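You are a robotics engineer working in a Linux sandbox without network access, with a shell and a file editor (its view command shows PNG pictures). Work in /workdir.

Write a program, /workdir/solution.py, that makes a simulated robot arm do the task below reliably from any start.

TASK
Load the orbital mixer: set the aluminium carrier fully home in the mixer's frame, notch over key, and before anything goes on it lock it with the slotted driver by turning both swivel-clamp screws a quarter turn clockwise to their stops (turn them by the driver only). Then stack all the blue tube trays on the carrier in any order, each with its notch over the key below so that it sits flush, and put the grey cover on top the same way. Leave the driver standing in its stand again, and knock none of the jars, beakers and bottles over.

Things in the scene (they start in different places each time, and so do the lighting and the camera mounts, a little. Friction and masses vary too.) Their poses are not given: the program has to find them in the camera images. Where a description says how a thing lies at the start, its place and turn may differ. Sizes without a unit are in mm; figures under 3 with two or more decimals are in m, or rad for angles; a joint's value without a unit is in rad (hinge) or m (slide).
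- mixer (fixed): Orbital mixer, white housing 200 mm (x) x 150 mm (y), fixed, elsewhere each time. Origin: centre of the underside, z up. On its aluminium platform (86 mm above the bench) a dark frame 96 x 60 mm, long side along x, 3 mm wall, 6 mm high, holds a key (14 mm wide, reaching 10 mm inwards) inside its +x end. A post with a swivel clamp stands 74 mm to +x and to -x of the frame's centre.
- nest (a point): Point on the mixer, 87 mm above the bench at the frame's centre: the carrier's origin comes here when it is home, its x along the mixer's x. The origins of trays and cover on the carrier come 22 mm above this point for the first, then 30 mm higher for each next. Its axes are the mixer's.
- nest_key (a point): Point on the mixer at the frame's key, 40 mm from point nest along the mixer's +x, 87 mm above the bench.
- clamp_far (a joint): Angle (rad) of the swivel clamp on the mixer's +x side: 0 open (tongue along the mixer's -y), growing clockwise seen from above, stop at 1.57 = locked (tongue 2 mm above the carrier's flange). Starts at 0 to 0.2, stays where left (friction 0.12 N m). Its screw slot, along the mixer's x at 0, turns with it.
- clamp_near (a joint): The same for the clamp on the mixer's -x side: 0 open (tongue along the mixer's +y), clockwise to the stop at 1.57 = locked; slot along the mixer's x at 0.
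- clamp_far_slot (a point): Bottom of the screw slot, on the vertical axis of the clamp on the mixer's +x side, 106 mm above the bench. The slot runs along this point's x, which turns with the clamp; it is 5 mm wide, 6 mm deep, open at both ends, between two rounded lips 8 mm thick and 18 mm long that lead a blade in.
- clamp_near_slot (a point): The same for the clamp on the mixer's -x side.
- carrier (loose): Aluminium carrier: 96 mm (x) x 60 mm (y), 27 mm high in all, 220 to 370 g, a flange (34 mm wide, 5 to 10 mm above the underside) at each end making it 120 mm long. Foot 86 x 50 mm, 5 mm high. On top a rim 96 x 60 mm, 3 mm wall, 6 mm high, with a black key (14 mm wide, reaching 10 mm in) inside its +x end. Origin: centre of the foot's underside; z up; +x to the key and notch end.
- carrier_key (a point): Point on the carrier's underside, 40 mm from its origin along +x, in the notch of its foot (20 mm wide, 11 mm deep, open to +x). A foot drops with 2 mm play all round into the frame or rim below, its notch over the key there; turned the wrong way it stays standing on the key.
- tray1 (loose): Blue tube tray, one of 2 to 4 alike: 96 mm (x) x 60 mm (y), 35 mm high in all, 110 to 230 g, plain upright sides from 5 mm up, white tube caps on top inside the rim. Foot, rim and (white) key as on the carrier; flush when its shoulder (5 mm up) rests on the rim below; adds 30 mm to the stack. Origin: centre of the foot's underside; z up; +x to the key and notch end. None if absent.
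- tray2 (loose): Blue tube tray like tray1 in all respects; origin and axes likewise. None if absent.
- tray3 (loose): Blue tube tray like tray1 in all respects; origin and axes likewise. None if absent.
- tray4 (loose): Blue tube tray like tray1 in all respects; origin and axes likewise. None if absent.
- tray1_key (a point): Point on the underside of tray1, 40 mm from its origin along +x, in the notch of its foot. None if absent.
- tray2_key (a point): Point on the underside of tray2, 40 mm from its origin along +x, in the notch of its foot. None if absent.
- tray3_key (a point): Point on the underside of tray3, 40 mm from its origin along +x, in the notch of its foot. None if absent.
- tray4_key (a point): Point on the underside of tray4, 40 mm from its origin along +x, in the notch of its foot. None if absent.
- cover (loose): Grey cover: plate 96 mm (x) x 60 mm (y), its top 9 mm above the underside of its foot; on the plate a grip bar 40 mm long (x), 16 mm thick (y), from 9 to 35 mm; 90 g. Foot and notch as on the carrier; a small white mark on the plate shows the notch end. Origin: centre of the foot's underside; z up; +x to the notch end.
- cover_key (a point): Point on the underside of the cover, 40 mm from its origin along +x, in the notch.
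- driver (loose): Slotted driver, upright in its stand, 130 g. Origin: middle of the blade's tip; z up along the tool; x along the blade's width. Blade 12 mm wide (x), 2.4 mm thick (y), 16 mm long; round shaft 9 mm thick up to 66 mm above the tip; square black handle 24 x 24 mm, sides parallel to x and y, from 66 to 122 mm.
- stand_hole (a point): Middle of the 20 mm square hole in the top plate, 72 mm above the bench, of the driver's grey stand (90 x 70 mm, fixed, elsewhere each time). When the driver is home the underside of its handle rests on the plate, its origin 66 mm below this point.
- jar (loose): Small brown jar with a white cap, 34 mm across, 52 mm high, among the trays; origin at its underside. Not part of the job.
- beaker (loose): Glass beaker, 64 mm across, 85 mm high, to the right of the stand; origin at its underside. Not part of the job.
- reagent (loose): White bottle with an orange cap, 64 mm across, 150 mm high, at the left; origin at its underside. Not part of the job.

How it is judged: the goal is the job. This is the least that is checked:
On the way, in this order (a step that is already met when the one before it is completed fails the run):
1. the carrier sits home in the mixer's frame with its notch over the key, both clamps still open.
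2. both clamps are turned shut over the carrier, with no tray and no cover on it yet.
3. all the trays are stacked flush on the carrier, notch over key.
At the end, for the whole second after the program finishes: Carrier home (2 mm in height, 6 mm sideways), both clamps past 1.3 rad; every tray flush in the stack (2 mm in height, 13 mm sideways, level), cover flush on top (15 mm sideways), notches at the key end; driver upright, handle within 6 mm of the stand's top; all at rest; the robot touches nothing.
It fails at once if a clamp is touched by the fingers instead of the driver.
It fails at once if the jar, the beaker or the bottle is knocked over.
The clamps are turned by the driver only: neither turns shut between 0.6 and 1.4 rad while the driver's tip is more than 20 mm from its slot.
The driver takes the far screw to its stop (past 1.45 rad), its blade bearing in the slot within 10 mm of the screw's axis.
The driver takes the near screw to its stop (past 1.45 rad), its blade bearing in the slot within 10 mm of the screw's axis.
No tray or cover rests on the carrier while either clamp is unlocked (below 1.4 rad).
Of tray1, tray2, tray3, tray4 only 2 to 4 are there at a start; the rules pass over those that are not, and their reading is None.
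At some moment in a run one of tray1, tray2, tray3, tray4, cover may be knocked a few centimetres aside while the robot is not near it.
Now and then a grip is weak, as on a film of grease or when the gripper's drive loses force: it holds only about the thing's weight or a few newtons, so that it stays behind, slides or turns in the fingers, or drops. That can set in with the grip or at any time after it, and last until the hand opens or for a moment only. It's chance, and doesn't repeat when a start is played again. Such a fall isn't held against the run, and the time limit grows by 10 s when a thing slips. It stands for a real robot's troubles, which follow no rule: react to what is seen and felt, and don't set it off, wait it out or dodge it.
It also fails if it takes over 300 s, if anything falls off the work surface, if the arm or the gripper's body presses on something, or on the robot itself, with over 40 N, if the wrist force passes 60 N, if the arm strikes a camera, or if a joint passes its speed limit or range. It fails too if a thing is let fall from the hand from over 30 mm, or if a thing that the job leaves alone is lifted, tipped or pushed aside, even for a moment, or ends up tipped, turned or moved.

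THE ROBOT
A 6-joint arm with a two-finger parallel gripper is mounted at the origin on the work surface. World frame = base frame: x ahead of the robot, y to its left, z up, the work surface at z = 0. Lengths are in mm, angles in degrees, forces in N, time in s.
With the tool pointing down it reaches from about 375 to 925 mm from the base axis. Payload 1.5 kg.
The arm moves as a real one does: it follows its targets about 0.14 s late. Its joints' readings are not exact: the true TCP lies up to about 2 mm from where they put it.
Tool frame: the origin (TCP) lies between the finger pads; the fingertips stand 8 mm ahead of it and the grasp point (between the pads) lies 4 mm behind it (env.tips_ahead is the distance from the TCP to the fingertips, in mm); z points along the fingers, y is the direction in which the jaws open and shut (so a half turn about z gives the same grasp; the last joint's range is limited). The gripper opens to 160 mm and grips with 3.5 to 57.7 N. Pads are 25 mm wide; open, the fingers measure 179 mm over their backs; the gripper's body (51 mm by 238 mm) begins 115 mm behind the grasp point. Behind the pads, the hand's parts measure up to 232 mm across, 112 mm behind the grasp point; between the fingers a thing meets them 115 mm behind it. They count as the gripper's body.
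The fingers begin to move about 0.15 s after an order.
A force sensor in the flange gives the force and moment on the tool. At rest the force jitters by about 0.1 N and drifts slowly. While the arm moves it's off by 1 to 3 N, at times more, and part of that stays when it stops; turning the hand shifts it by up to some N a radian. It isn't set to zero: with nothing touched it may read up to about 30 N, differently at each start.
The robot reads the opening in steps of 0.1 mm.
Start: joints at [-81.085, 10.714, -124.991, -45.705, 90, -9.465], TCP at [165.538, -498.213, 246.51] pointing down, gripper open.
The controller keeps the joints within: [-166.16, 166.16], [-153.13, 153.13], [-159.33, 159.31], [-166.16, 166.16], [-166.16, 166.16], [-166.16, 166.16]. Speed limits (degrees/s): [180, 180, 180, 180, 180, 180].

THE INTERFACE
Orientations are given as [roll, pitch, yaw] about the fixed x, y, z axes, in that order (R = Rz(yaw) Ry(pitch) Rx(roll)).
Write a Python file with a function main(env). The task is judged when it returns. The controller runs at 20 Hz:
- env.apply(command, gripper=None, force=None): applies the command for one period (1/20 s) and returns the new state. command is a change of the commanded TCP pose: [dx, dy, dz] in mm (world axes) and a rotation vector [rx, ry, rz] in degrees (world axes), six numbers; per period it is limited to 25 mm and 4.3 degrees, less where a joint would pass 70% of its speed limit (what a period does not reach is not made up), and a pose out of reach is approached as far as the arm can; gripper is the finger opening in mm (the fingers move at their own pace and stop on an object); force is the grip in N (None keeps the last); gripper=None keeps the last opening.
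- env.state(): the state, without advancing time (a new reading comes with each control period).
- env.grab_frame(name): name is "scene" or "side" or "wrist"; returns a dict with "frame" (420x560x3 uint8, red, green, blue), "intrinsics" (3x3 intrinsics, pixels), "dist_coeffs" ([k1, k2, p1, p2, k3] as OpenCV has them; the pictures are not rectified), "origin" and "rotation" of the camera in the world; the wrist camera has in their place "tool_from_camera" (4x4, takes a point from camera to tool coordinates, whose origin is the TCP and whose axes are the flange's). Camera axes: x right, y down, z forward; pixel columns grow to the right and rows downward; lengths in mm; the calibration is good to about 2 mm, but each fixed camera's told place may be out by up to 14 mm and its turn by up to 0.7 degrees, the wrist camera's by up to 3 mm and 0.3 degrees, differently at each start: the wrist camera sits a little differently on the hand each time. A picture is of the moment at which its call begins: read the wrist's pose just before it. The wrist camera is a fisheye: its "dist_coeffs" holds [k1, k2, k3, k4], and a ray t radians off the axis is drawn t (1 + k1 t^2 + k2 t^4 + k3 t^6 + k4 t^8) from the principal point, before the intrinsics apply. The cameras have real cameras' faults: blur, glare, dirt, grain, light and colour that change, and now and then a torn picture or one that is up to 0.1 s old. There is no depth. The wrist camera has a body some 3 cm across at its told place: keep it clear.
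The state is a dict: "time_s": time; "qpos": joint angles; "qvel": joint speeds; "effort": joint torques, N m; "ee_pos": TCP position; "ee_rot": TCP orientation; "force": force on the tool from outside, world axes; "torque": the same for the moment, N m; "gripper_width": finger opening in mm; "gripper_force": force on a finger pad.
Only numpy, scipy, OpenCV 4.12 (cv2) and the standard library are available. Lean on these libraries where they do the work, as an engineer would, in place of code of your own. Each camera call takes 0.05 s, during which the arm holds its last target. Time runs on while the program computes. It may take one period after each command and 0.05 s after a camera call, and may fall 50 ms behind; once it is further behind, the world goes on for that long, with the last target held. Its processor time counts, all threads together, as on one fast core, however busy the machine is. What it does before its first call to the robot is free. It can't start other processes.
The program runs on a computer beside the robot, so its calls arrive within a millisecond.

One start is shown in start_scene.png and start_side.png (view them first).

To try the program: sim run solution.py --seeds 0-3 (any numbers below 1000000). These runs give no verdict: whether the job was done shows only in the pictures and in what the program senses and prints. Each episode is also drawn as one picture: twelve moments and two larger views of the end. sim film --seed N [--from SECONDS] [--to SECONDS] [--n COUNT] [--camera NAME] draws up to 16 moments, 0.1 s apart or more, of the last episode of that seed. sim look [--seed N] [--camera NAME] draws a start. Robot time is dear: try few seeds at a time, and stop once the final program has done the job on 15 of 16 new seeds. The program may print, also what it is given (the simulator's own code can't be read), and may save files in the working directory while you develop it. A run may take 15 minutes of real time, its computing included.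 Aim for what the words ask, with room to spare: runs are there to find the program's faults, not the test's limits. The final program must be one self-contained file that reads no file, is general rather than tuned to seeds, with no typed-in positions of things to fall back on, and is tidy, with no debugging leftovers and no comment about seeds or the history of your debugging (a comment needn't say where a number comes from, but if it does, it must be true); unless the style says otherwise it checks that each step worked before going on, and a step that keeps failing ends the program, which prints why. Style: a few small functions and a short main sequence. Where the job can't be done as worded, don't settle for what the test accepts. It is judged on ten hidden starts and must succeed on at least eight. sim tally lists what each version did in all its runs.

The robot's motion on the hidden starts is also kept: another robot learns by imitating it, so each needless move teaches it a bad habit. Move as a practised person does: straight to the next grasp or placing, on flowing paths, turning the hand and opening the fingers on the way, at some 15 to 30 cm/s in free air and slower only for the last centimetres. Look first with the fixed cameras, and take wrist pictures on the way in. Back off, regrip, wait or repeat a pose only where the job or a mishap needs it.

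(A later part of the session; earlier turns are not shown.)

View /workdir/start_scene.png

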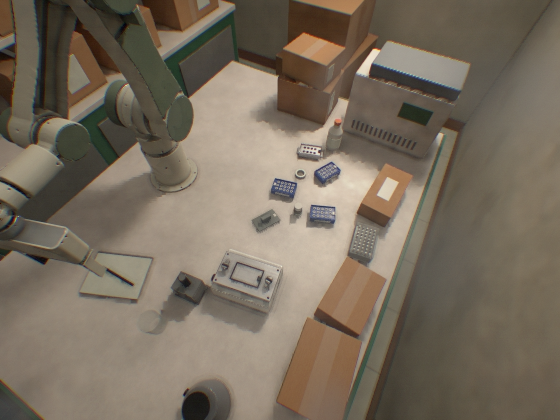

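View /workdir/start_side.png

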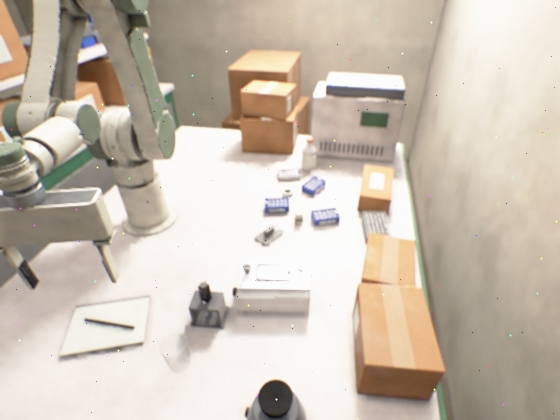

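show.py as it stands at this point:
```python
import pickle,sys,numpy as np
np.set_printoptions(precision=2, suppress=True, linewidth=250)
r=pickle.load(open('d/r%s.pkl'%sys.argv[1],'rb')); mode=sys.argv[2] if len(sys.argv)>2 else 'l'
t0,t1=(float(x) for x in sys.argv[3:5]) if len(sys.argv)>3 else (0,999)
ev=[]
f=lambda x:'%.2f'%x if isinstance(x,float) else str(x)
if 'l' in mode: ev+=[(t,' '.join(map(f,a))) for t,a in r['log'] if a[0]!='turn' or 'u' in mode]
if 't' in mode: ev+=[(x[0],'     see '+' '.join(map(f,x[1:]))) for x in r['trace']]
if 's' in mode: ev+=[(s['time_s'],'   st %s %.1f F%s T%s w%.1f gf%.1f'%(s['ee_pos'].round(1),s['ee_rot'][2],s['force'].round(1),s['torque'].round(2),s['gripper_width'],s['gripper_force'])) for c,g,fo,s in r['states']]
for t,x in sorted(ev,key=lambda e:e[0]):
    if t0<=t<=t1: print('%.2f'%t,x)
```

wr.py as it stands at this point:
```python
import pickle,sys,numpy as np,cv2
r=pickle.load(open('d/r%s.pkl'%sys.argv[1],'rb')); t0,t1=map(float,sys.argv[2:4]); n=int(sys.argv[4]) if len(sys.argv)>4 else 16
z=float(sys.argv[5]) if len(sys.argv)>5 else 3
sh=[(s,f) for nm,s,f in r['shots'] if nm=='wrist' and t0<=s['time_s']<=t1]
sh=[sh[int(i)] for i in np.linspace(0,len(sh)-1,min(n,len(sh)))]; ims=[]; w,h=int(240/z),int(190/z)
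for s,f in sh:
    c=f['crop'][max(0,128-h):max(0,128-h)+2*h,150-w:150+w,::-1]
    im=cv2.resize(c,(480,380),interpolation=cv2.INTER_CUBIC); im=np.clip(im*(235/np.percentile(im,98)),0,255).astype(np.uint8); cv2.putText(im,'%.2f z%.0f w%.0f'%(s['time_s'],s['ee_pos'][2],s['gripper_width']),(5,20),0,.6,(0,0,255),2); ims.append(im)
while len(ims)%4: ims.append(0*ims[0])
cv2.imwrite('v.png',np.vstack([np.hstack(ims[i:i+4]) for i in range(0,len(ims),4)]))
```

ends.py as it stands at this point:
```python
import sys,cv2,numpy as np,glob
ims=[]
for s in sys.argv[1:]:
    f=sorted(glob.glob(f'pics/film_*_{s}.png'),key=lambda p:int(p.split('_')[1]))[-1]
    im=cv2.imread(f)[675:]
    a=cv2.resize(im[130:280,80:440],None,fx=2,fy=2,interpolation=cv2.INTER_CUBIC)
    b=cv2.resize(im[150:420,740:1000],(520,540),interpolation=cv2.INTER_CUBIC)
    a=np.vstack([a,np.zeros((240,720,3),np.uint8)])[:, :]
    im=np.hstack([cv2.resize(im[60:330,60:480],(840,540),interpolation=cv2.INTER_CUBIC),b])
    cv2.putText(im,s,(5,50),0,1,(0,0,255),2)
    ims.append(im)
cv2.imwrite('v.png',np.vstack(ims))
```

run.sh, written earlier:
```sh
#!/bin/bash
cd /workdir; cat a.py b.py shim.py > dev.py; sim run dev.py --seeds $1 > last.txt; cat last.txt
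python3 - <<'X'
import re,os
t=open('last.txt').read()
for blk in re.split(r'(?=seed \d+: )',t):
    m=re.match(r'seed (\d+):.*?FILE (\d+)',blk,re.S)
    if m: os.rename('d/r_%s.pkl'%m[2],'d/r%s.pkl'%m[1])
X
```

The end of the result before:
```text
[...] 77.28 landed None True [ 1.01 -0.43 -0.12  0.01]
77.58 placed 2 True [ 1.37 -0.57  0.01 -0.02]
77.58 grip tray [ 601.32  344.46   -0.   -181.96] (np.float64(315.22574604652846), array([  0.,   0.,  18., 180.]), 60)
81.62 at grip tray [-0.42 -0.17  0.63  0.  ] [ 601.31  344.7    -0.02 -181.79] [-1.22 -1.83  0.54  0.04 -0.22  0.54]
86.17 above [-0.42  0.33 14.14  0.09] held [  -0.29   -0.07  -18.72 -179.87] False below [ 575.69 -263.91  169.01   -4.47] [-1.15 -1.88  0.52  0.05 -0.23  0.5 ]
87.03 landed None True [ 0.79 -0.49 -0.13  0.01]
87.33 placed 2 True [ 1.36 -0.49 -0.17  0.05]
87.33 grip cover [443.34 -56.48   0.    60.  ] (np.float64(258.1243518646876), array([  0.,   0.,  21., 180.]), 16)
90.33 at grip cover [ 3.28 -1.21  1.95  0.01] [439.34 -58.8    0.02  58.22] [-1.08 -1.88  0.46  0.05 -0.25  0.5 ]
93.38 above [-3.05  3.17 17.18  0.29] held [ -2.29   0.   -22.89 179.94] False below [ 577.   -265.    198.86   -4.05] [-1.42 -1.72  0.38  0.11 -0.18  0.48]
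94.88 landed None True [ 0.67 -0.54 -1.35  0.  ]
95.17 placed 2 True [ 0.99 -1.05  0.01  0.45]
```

```bash
cd /workdir && python3 show.py 303 ls 60.7 63.2 | cut -c1-140; python3 wr.py 303 59.5 68 12 2.5
```

View /workdir/v.png

```text
60.70    st [607.   18.8 167.9] -5.7 F[-1.1  5.3  1.2] T[-0.13  0.08 -0.26] w76.0 gf0.0
60.80    st [610.5  48.9 167.9] -5.4 F[-2.9 12.4  2.5] T[ 0.41  0.04 -0.26] w76.0 gf0.0
60.85    st [611.8  59.3 167.7] -5.5 F[-3.4  9.1  1.9] T[ 0.03  0.2  -0.27] w76.0 gf0.0
60.90 grip tray [581.92 198.78   0.01  -5.05] (np.float64(1141.7103372640483), array([24.,  0., 18.,  0.]), 60)
60.90    st [614.   70.4 167. ] -5.7 F[-1.   7.   2.3] T[-0.12  0.08 -0.28] w76.0 gf0.0
61.00    st [617.3 100.5 161.3] -5.4 F[-0.5 13.5  2. ] T[ 0.42 -0.   -0.25] w76.0 gf0.0
61.05    st [617.6 110.8 157. ] -5.5 F[-4.7  8.   2.9] T[-0.01  0.28 -0.27] w76.0 gf0.0
61.10    st [620.4 122.2 152.3] -5.7 F[-2.   4.8  3.9] T[-0.09 -0.02 -0.27] w76.0 gf0.0
61.20    st [619.2 152.8 135.5] -5.3 F[-1.8 11.2  1.8] T[ 0.43 -0.03 -0.25] w76.0 gf0.0
61.25    st [615.4 163.3 126.6] -5.3 F[-5.4  8.1  1.4] T[ 0.08  0.3  -0.26] w76.0 gf0.0
61.30    st [614.8 173.5 120. ] -5.3 F[-1.5  8.4  2.9] T[ 0.02 -0.05 -0.27] w76.0 gf0.0
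61.48    st [602.9 196.   95.2] -4.8 F[-4.2 10.5  0.6] T[ 0.17  0.25 -0.27] w76.0 gf0.0
61.53    st [605.1 196.3  95.9] -4.9 F[-3.8  9.1  3.1] T[ 0.09  0.18 -0.28] w76.0 gf0.0
61.58    st [608.2 196.8  96.2] -5.0 F[-2.   9.1  5. ] T[ 0.15 -0.02 -0.27] w76.0 gf0.0
61.68    st [606.9 196.6  88.2] -5.0 F[-2.4  9.9  1.7] T[ 0.14  0.11 -0.27] w76.0 gf0.0
61.73    st [606.2 196.3  84.6] -4.9 F[-4.   9.5  2.6] T[ 0.06  0.21 -0.28] w76.0 gf0.0
61.78    st [607.2 196.7  81.6] -4.8 F[-2.2 10.2  3.7] T[ 0.14  0.1  -0.28] w76.0 gf0.0
61.88    st [607.4 196.6  69.5] -4.7 F[-1.9 10.7  4.3] T[ 0.15  0.   -0.28] w76.0 gf0.0
61.93    st [605.  195.9  62.1] -4.7 F[-3.5  9.3  1.6] T[ 0.04  0.25 -0.28] w76.0 gf0.0
61.98    st [605.3 196.5  56.9] -4.6 F[-2.9  9.8  3.2] T[ 0.14  0.14 -0.27] w76.0 gf0.0
62.03    st [606.1 196.5  51.3] -4.6 F[-3.7 10.3  3.2] T[ 0.14  0.08 -0.28] w76.0 gf0.0
62.08    st [605.5 196.1  43.9] -4.6 F[-2.1 10.3  2.4] T[ 0.09  0.11 -0.29] w76.0 gf0.0
62.13    st [604.6 196.1  36.5] -4.6 F[-3.2 10.   2.2] T[ 0.1   0.15 -0.28] w76.0 gf0.0
62.18    st [604.  196.1  30. ] -4.5 F[-2.4  9.6  2.5] T[ 0.13  0.13 -0.27] w76.0 gf0.0
62.23    st [604.  196.   25.1] -4.5 F[-6.6  7.3 11.5] T[ 0.1   0.65 -0.3 ] w76.0 gf9.4
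62.28    st [607.6 195.3  24.6] -4.5 F[-3.9  6.3 13.2] T[-0.38  0.45 -0.2 ] w76.0 gf4.9
62.33    st [610.2 194.9  24.1] -4.6 F[-1.8  4.1 17.4] T[-0.65 -0.07 -0.29] w76.0 gf7.5
62.38 at grip tray [ 5.84 -1.74  5.48 -0.15] [581.54 198.58   0.1   -4.45] [-0.81 -1.81 -0.25  0.04 -0.31  0.59]
62.38    st [611.3 195.   23.6] -4.6 F[-0.3  5.2 14.9] T[-0.49 -0.37 -0.36] w76.0 gf6.0
62.43    st [611.5 195.3  23. ] -4.6 F[-0.1  5.4 16. ] T[-0.48 -0.57 -0.4 ] w76.0 gf6.7
62.48    st [611.6 195.4  22.9] -4.6 F[ 0.   5.8 14.8] T[-0.39 -0.52 -0.4 ] w76.0 gf6.0
62.53    st [611.6 195.2  22.8] -4.6 F[ 0.   5.7 14.7] T[-0.4  -0.57 -0.4 ] w76.0 gf6.0
62.58    st [610.7 196.6  22.2] -4.6 F[-0.5 10.6  9.6] T[ 0.27 -0.4  -0.36] w71.6 gf3.0
62.63    st [608.5 197.   20.4] -4.4 F[-3.  11.1  4.7] T[-0.01  0.09 -0.25] w63.4 gf1.0
62.68    st [607.9 196.5  19.7] -4.5 F[-4.   9.9  6.7] T[ 0.03  0.46 -0.31] w59.9 gf22.0
62.73    st [608.  196.4  19.7] -4.5 F[-3.2 10.   8.8] T[ 0.03  0.13 -0.3 ] w59.9 gf22.0
62.78    st [607.9 196.5  19.6] -4.5 F[-1.7  9.5  6.6] T[-0.18 -0.15 -0.24] w59.9 gf22.0
62.83    st [607.9 196.4  19.7] -4.5 F[-1.7 10.   6.8] T[ 0.05 -0.1  -0.25] w59.9 gf22.0
62.88    st [607.9 196.4  19.6] -4.5 F[-0.7  9.9  7.6] T[-0.01 -0.29 -0.27] w59.9 gf22.0
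62.98    st [607.  196.4  19.6] -4.5 F[-1.1 10.   6.8] T[ 0.03 -0.35 -0.26] w59.9 gf22.0
63.03    st [606.2 196.4  19.7] -4.5 F[-0.5  9.9  5.3] T[ 0.08 -0.4  -0.28] w59.9 gf22.0
63.08    st [604.4 196.3  19.8] -4.5 F[-2.2  9.5  1.9] T[ 0.12 -0.08 -0.29] w59.9 gf22.0
63.18    st [601.9 196.2  22.7] -4.5 F[-3.7  9.7 -0.4] T[ 0.08  0.2  -0.29] w59.9 gf22.0
```

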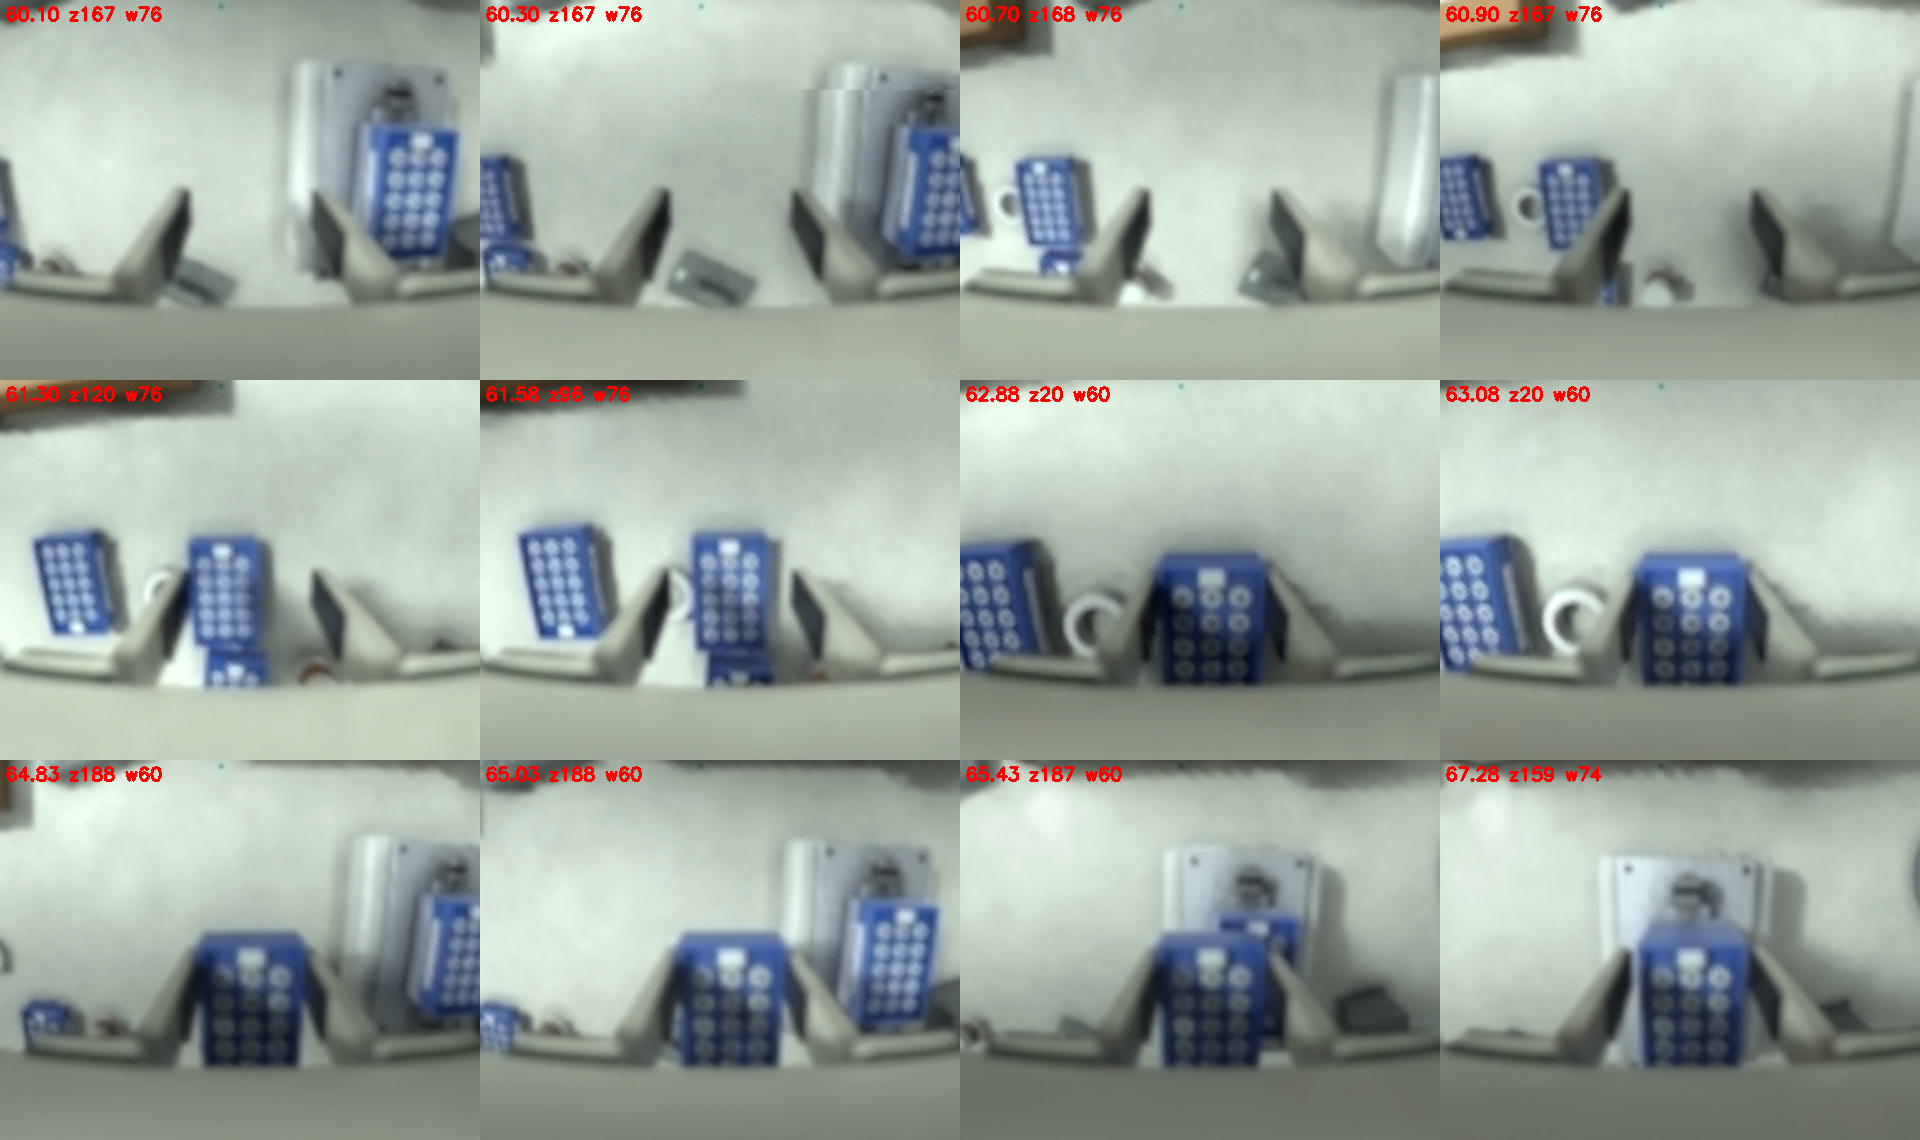

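```bash
cd /workdir && sim run solution.py --seeds 306-310 | grep -v drawn; python3 ends.py 306 307 308; cp v.png v1.png; python3 ends.py 309 310
```

```text
seed 306: ran (67.54 s, 2.34 s of it while the program computed)
  peaks (forces smoothed over 0.04 s; joint_speed as a share of its limit): {'wrist_N': 15.88, 'joint_speed': 0.42}
  printed:
    done: carrier locked, 3 trays and the cover stacked
seed 307: ran (124.81 s, 3.21 s of it while the program computed)
  peaks (forces smoothed over 0.04 s; joint_speed as a share of its limit): {'wrist_N': 14.67, 'joint_speed': 0.47}
  printed:
    carrier: it had turned in the fingers
    carrier: it had turned in the fingers
    driver: the grip is weak
    tray: the grip is weak
    cover: it had turned in the fingers
    done: carrier locked, 4 trays and the cover stacked
seed 308: ran (71.61 s, 2.21 s of it while the program computed)
  peaks (forces smoothed over 0.04 s; joint_speed as a share of its limit): {'wrist_N': 9.26, 'joint_speed': 0.51}
  printed:
    tray: the grip is weak
    done: carrier locked, 3 trays and the cover stacked
seed 309: ran (80.88 s, 2.48 s of it while the program computed)
  peaks (forces smoothed over 0.04 s; joint_speed as a share of its limit): {'wrist_N': 11.48, 'joint_speed': 0.5}
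  printed:
    done: carrier locked, 4 trays and the cover stacked
seed 310: ran (75.69 s, 2.14 s of it while the program computed)
  peaks (forces smoothed over 0.04 s; joint_speed as a share of its limit): {'wrist_N': 11.28, 'joint_speed': 0.47}
  printed:
    done: carrier locked, 3 trays and the cover stacked
5 run
```

View /workdir/v1.png

View /workdir/v.png

```bash
cd /workdir && sim film --seed 307 --from 7 --to 37 --n 16 --camera wrist
```

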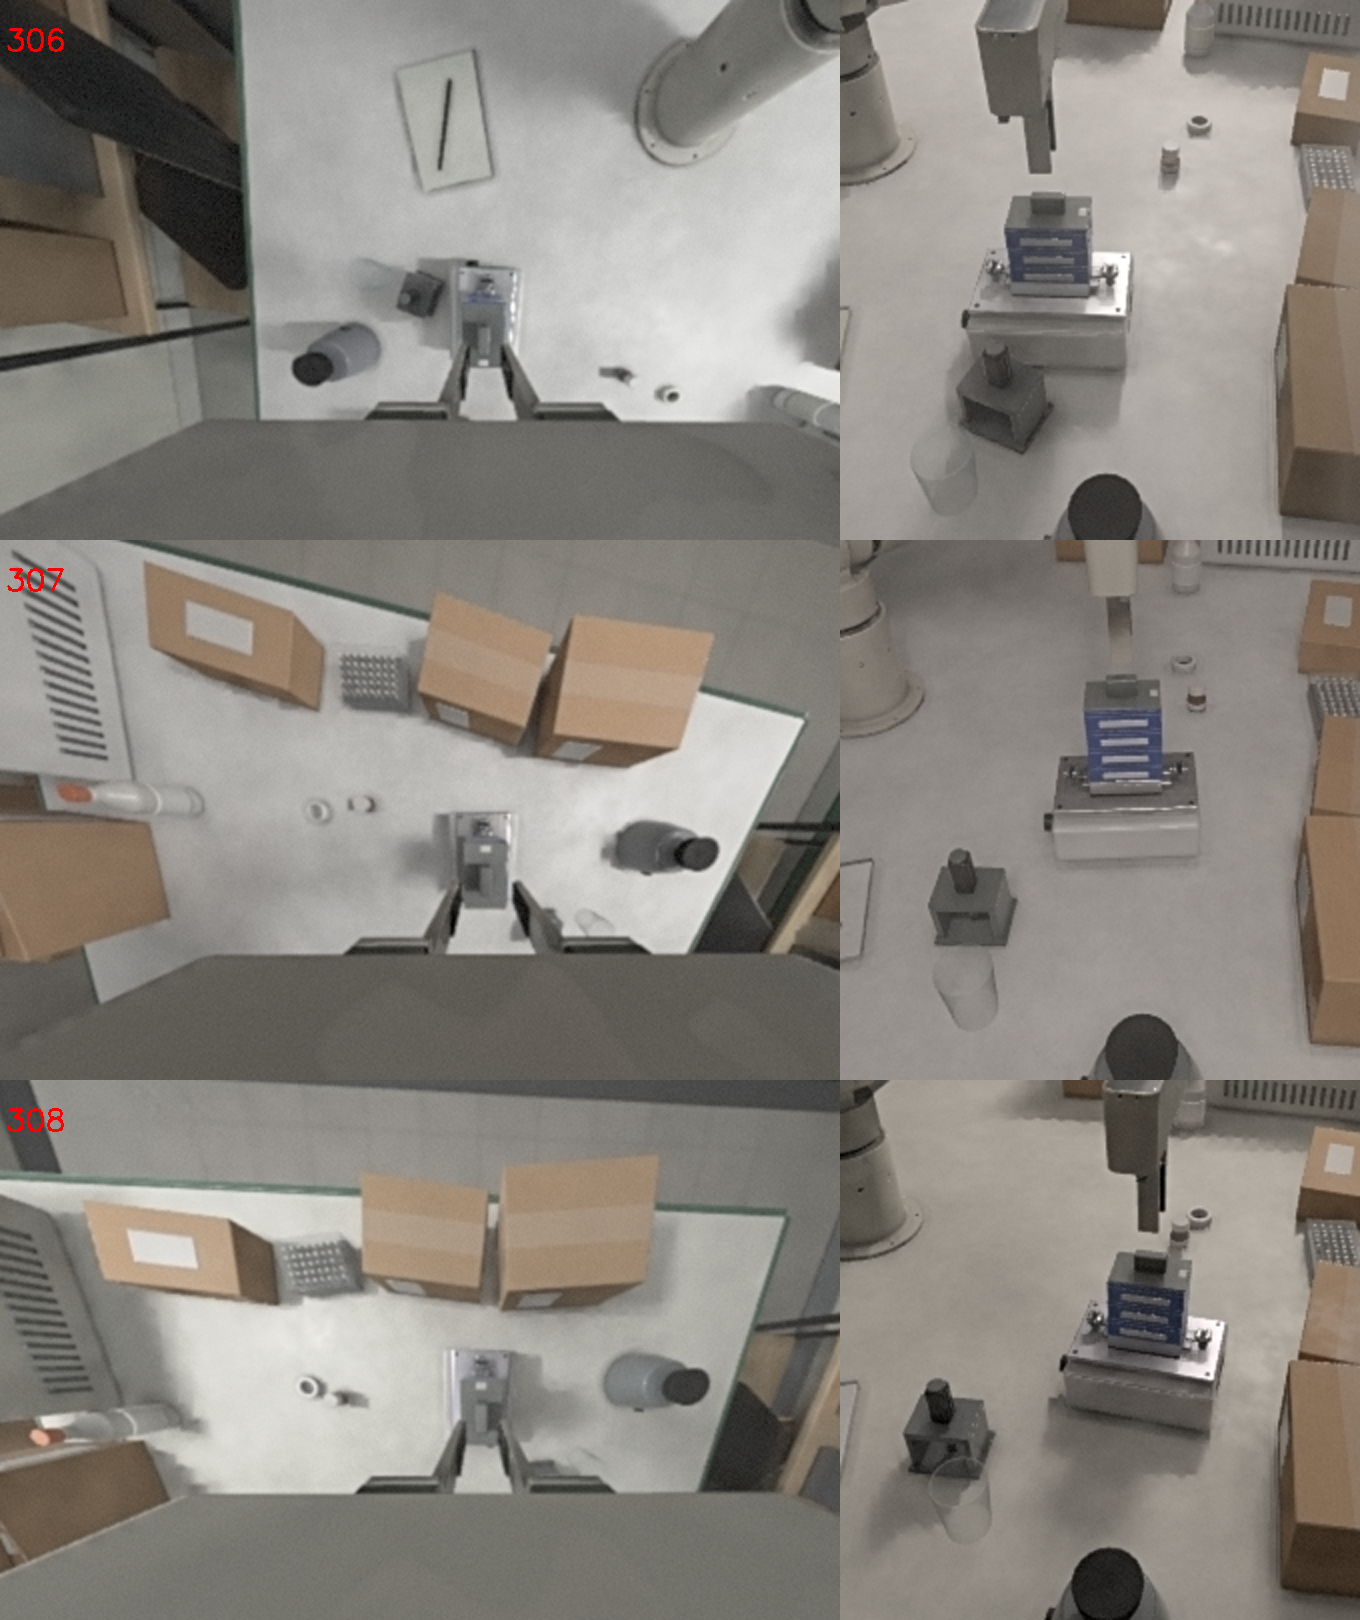

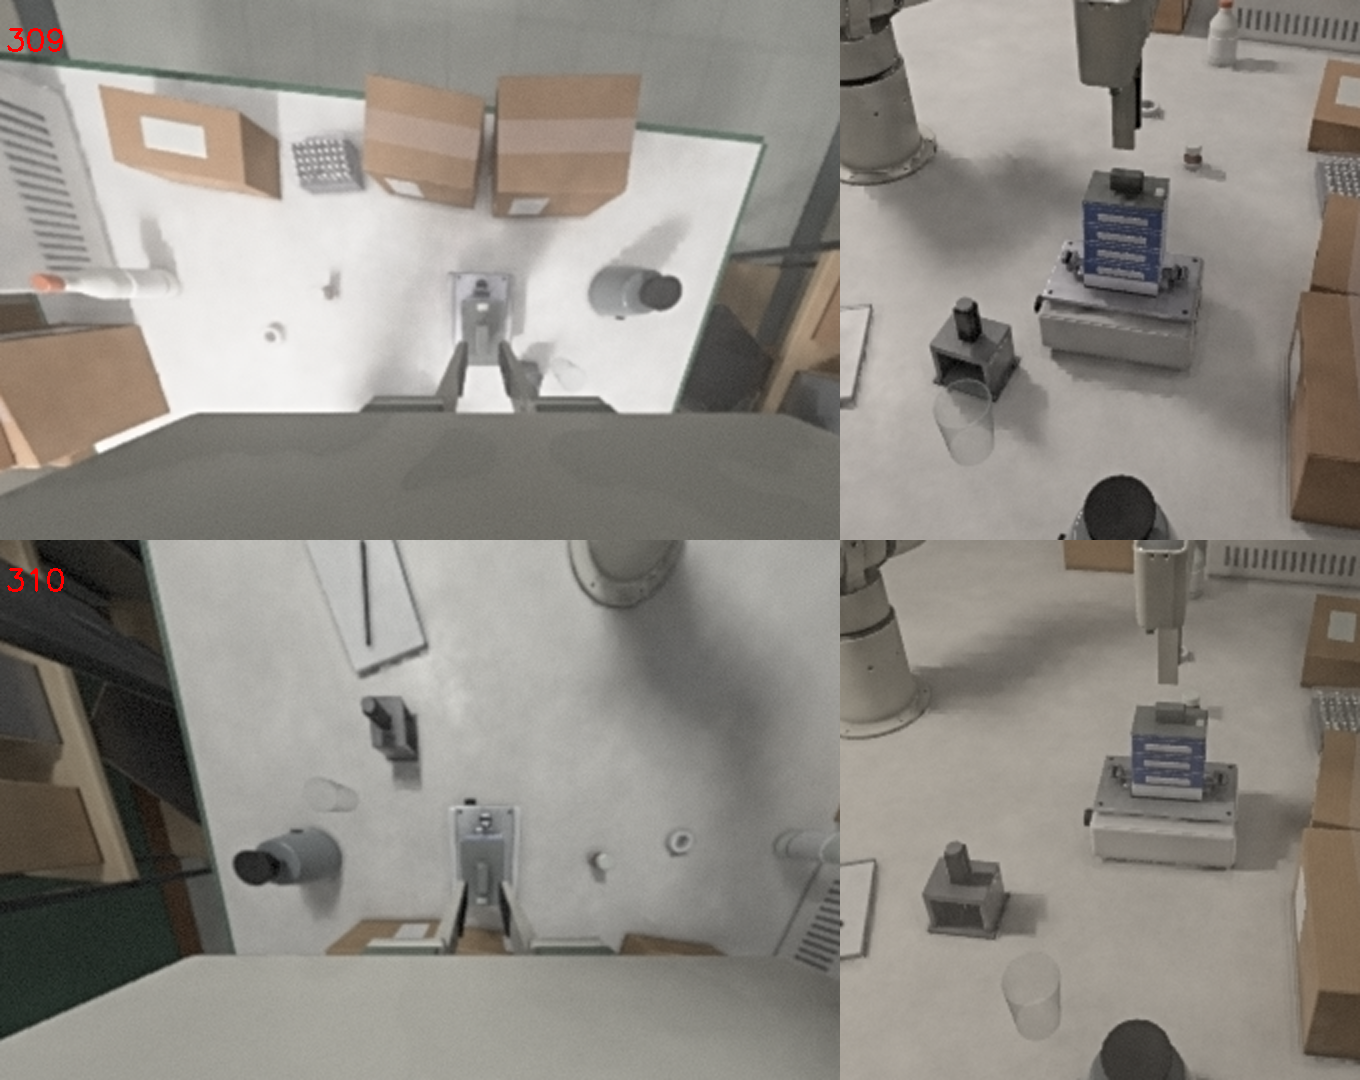

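```text
picture: /workdir/pics/part_2_307.png
```

View /workdir/pics/part_2_307.png

```bash
cd /workdir && sim film --seed 307 --from 102 --to 120 --n 16 --camera wrist; bash run.sh 307 | grep -v drawn; python3 show.py 307 l 1 999 | cut -c1-150;  python3 show.py 307 lt 6 14 | cut -c1-150
```

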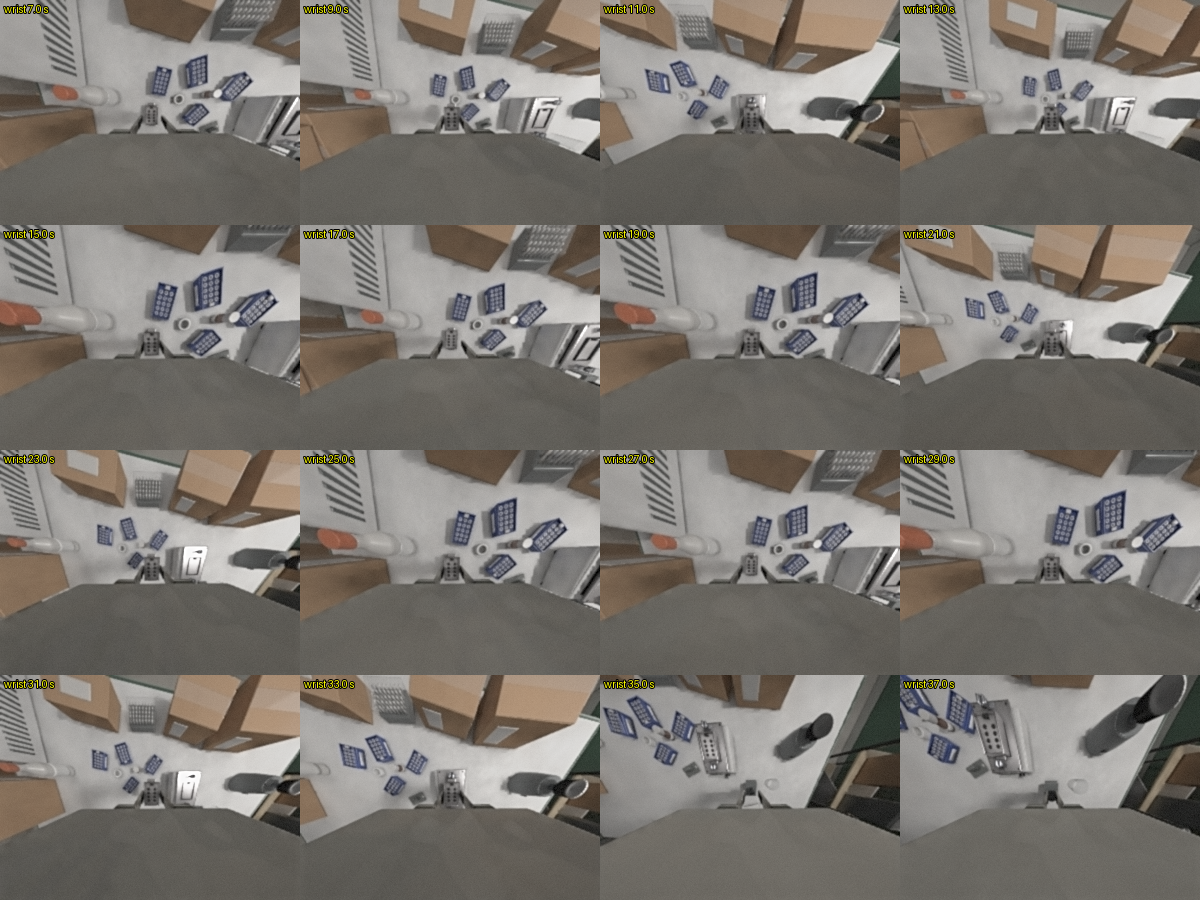

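```text
picture: /workdir/pics/part_3_307.png
seed 307: ran (132.25 s, 3.35 s of it while the program computed)
  peaks (forces smoothed over 0.04 s; joint_speed as a share of its limit): {'wrist_N': 12.52, 'joint_speed': 0.47}
  printed:
    carrier: it had turned in the fingers
    carrier: it had turned in the fingers
    cover: it had turned in the fingers
    cover: it had turned in the fingers
    done: carrier locked, 4 trays and the cover stacked
    END 130.85 FILE 1799227790292602414
1 run
3.92 grip carrier [448.2  308.09   0.    12.  ] (np.float64(19.955169729675433), array([ 0.,  0., 17.,  0.]), 60)
7.37 at grip carrier [-0.68  0.63  0.65  0.06] [452.81 304.67   0.01  10.33] [-2.   -1.   -1.13  0.14 -0.01  0.83]
10.87 above [-1.05  1.4  12.77  0.06] held [ -0.61  -0.02 -17.53   0.35] False below [ 527.71 -209.99   86.86   11.6 ] [-2.38 -2.02 -0.26  0.13  0.03 
15.27 MISHAP it had turned in the fingers
16.22 find_again [(np.float32(0.77984345), array([451.4 , 305.17,   0.  ,  12.  ])), (np.float32(0.5943648), array([603.9 , 267.67,   0.  ,   0.  ])),
16.22 grip carrier [451.4  305.17   0.    12.  ] (np.float64(10.193430281437205), array([ 0.,  0., 17.,  0.]), 60)
17.88 at grip carrier [-1.04 -0.39 -0.19 -0.01] [452.36 304.26   0.1   10.59] [-2.67 -2.46  0.14 -0.02  0.1   0.87]
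21.38 above [-1.02  1.39 12.87  0.05] held [  0.12  -0.01 -16.75   0.05] False below [ 527.91 -210.33   86.8    11.46] [-2.49 -2.49  0.27 -0.04  0.1  
25.77 MISHAP it had turned in the fingers
26.73 find_again [(np.float32(0.7692634), array([453.41, 304.95,   0.  ,  12.  ])), (np.float32(0.5912033), array([603.41, 267.45,   0.  ,   0.  ])), 
26.73 grip carrier [453.41 304.95   0.    12.  ] (np.float64(9.973135527182556), array([ 0.,  0., 17.,  0.]), 60)
28.41 at grip carrier [-1.07 -0.6  -0.24 -0.03] [452.59 304.12   0.06  10.57] [-2.67 -2.34  0.16  0.02  0.18  0.87]
31.91 above [-1.02  1.44 12.79  0.07] held [  1.48   0.   -16.8    0.1 ] False below [ 529.26 -210.05   86.89   11.13] [-0.99 -2.34  0.24 -0.05  0.16 
32.71 landed None True [ 1.2  -0.51  0.55  0.01]
32.96 placed 0 True [ 1.08 -0.73  0.    0.  ]
35.36 at grip stand [0.07 1.28 0.3  0.1 ] [ 372.6  -406.92    0.      7.78] [-1.04 -2.33  0.25 -0.04  0.16  1.04]
36.66 driver 23.79 [  0.     0.   -85.34   0.  ]
39.51 over slot [ -1.8    0.   -85.34   0.  ] [-1.24 -2.03  0.11  0.05  0.16  1.05]
40.51 landed None True [ 0.86 -0.4  -0.38 -0.  ]
42.76 stop True 118.00 4.14 [-0.24  0.45  0.09] [0.02 0.02 0.03 0.02 0.02 0.01 0.02 0.02 0.03 0.03 0.04 0.06 0.08 0.09] 23.79
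46.21 over slot [ -3.91   0.   -85.34   0.  ] [-3.07 -1.73  0.2   0.14  0.09  1.08]
47.16 landed None True [ 0.19 -0.55 -0.4  -0.  ]
49.46 stop True 119.02 1.35 [ 0.44 -0.08  0.13] [0.03 0.03 0.03 0.03 0.03 0.03 0.03 0.03 0.04 0.04 0.04 0.07 0.1  0.13] 23.79
53.56 landed None False [-0.14 -0.13 -3.97 -0.02]
55.06 driver home [ 0.94 -1.36 -0.07  0.  ]
55.36 grip tray [628.89 -16.76   0.   -24.  ] (np.float64(73.14403312932056), array([ 0.,  0., 18.,  0.]), 60)
58.96 at grip tray [-0.41  0.55  0.77  0.03] [628.96 -18.44   0.01 -24.51] [-2.94 -1.81  0.25  0.13  0.06  1.04]
61.51 above [ 0.42  0.21 15.15 -0.09] held [ -0.61  -0.39 -18.8   -0.28] False below [ 527.5  -210.84   86.93   11.49] [-2.35 -2.27  0.18  0.06 -0.04 
62.31 landed None True [ 0.8  -0.25  0.13  0.01]
62.61 placed 2 True [ 1.77 -0.93  0.04  0.1 ]
62.61 grip tray [487.76  99.86   0.   150.  ] (np.float64(284.7577195037955), array([ 0.,  0., 18.,  0.]), 60)
66.68 at grip tray [ 0.83 -0.44  1.29 -0.02] [487.59 100.25   0.   149.24] [-2.35 -2.24  0.25  0.07 -0.06  1.  ]
70.48 above [-0.68  1.08 16.07  0.19] held [  1.12  -0.28 -19.09  -0.2 ] False below [ 529.42 -211.39  109.04   11.58] [-2.4  -2.43  0.37  0.04 -0.05 
71.28 landed None True [ 0.32 -0.26 -0.22 -0.01]
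71.58 placed 2 True [ 1.23 -1.02  0.04  0.04]
71.58 grip tray [ 653.91  156.58    0.01 -155.06] (np.float64(324.3309751189772), array([  0.,   0.,  18., 180.]), 60)
74.81 at grip tray [-0.56 -0.1   0.4   0.  ] [ 655.63  155.56    0.01 -155.45] [-2.23 -2.52  0.45  0.04 -0.1   0.92]
79.61 above [ 0.21  0.06 15.57  0.12] held [  -0.47   -0.19  -18.82 -180.05] False below [ 528.95 -211.97  139.12   11.73] [-2.34 -2.51  0.32  0.06 -0
80.41 landed None True [ 0.29 -0.11 -0.31  0.02]
80.71 placed 2 True [ 1.12 -0.69 -0.16 -0.09]
80.71 grip tray [599.42 289.72  -0.15  -2.5 ] (np.float64(187.9875618242097), array([ 0.,  0., 18.,  0.]), 60)
85.15 at grip tray [-0.28 -0.25  0.81 -0.02] [599.74 290.24   0.06  -2.49] [-2.14 -2.42  0.37  0.07 -0.17  0.99]
88.55 above [ 0.39  0.81 17.46 -0.01] held [ -0.21  -0.13 -18.73  -0.31] False below [ 530.89 -212.3   169.02   12.07] [-2.21 -2.48  0.4   0.06 -0.16 
89.40 landed None True [ 1.18 -0.51  0.1   0.01]
89.65 placed 2 True [ 1.45 -1.07  0.05  0.05]
89.65 grip cover [423.09 -15.43   0.01 -56.32] (np.float64(145.6234525920477), array([ 0.,  0., 21.,  0.]), 16)
92.73 at grip cover [ 2.96 -0.71  1.13  0.02] [424.42 -18.83   0.03 -57.48] [-2.25 -2.47  0.42  0.07 -0.16  0.97]
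95.98 above [-3.87  2.59 17.3  -0.25] held [ -0.54  -0.03 -21.99  -0.86] False below [ 531.66 -213.25  199.06   12.9 ] [-2.38 -2.55  0.48  0.05 -0.15 
99.78 MISHAP it had turned in the fingers
101.13 find_again [(np.float32(0.850508), array([423.1 , -17.38,   0.  , -60.  ])), (np.float32(0.85098946), array([428.1 , -22.38,  30.  , -60.  ])),
101.13 grip cover [423.1  -17.38   8.   -60.  ] (np.float64(84.44780823529443), array([ 0.,  0., 21.,  0.]), 16)
102.92 at grip cover [-1.08  0.2  -0.84  0.01] [424.36 -19.09   8.04 -58.41] [-2.37 -2.56  0.49  0.05 -0.15  0.94]
106.08 above [-3.1   2.6  18.1  -0.09] held [  0.54   0.04 -20.34  -0.39] False below [ 531.72 -213.23  199.15   12.89] [-2.28 -2.44  0.46  0.08 -0.15
109.88 MISHAP it had turned in the fingers
111.22 find_again [(np.float32(0.8684615), array([422.44, -17.95,   0.  , -60.  ])), (np.float32(0.86375725), array([424.94, -20.45,  30.  , -60.  ]))
111.22 grip cover [422.44 -17.95   8.   -60.  ] (np.float64(83.4981587086964), array([ 0.,  0., 21.,  0.]), 16)
112.95 at grip cover [-1.08  0.25 -0.82 -0.01] [424.29 -18.63   8.04 -59.55] [-2.31 -2.44  0.48  0.08 -0.15  0.96]
116.10 above [-3.24  3.07 18.55 -0.14] held [  0.34   0.02 -20.36  -0.48] False below [ 531.72 -213.19  199.19   12.92] [-2.31 -2.41  0.43  0.1  -0.15
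116.60 landed None True [ 0.59 -0.44 12.7  -0.  ]
118.00 landed (-2.4, 0.0, 0, 0) True [-1.82 -1.03 11.75 -0.01]
119.45 landed (2.4, 0.0, 0, 0) True [ 3.1  -0.06 10.29 -0.02]
120.75 landed (0.0, 2.4, 0, 0) True [-0.06  1.92 10.82 -0.  ]
122.15 landed (0.0, -2.4, 0, 0) True [ 1.42 -2.84 10.23 -0.01]
123.50 landed (-2.4, 2.4, 0, 0) True [-2.11  1.28 10.31 -0.  ]
124.85 landed (-2.4, -2.4, 0, 0) True [-0.95 -3.43 10.28 -0.01]
126.25 landed (2.4, -2.4, 0, 0) True [ 4.   -2.48  9.87  0.  ]
127.65 landed (2.4, 2.4, 0, 0) True [2.43 2.61 8.89 0.01]
128.10 placed 0 None [3.61 1.52 0.   0.  ]
130.15 felt top True -1.13
6.17      see carrier False 0.91186535 0.89 [453.25 304.74   3.06   9.85] True
6.17      see tray False 0.88672066 0.61 [600.18 290.57   0.53  -2.21] True
6.37      see carrier False 0.83449984 0.84 [454.2  305.03   6.13  10.23] True
6.37      see tray False 0.90045077 0.69 [600.67 290.07   0.54  -1.94] True
6.57      see carrier False 0.80293083 0.84 [453.12 305.42  -3.81   9.6 ] True
6.77      see carrier False 0.7943237 0.82 [453.34 304.42   2.83  10.81] True
7.37 at grip carrier [-0.68  0.63  0.65  0.06] [452.81 304.67   0.01  10.33] [-2.   -1.   -1.13  0.14 -0.01  0.83]
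7.87      see carrier True 0.6531081 0.72 [ -0.11  -1.09 -15.74   0.43] True
8.07      see carrier True 0.66810435 0.70 [ -0.26   0.03 -16.38   0.55] True
9.47      see carrier True 0.5426303 0.77 [ -0.09   0.14 -16.15   0.64] False
9.47      see nest False 0.7563132 0.55 [ 528.69 -222.22   84.22   11.3 ] True
9.67      see carrier True 0.4756047 0.83 [  0.01   0.17 -15.6    0.78] False
9.67      see nest False 0.77306473 0.57 [ 527.67 -211.54   85.74   11.21] True
9.87      see carrier True 0.48588794 0.79 [  0.13  -0.02 -15.11   0.28] False
9.87      see nest False 0.7589359 0.56 [ 528.65 -208.7    88.65   11.75] True
10.07      see carrier True 0.5008691 0.78 [ -0.06  -0.18 -15.81   0.21] False
10.07      see nest False 0.82266927 0.70 [ 527.25 -210.93   85.53   11.21] True
10.27      see carrier True 0.49206278 0.78 [  0.05  -0.   -15.55   0.38] False
10.27      see nest False 0.8098811 0.70 [ 527.24 -213.09   79.4    11.56] True
10.47      see carrier True 0.57004344 0.83 [  0.03   0.06 -15.74   0.43] False
10.87 above [-1.05  1.4  12.77  0.06] held [ -0.61  -0.02 -17.53   0.35] False below [ 527.71 -209.99   86.86   11.6 ] [-2.38 -2.02 -0.26  0.13  0.03 
12.47      see carrier True 0.5393076 0.79 [  0.1    0.25 -15.55   0.61] False
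12.67      see carrier True 0.5734031 0.79 [  0.19   0.2  -15.35   0.57] False
12.87      see carrier True 0.55035275 0.81 [  0.21   0.22 -15.15   0.47] False
13.07      see carrier True 0.55168414 0.79 [ -0.05   0.13 -15.95   0.56] False
13.27      see carrier True 0.5551427 0.79 [ -0.18   0.05 -16.32   0.33] False
13.47      see carrier True 0.63228977 0.79 [ -0.15   0.12 -16.31   0.34] True
```

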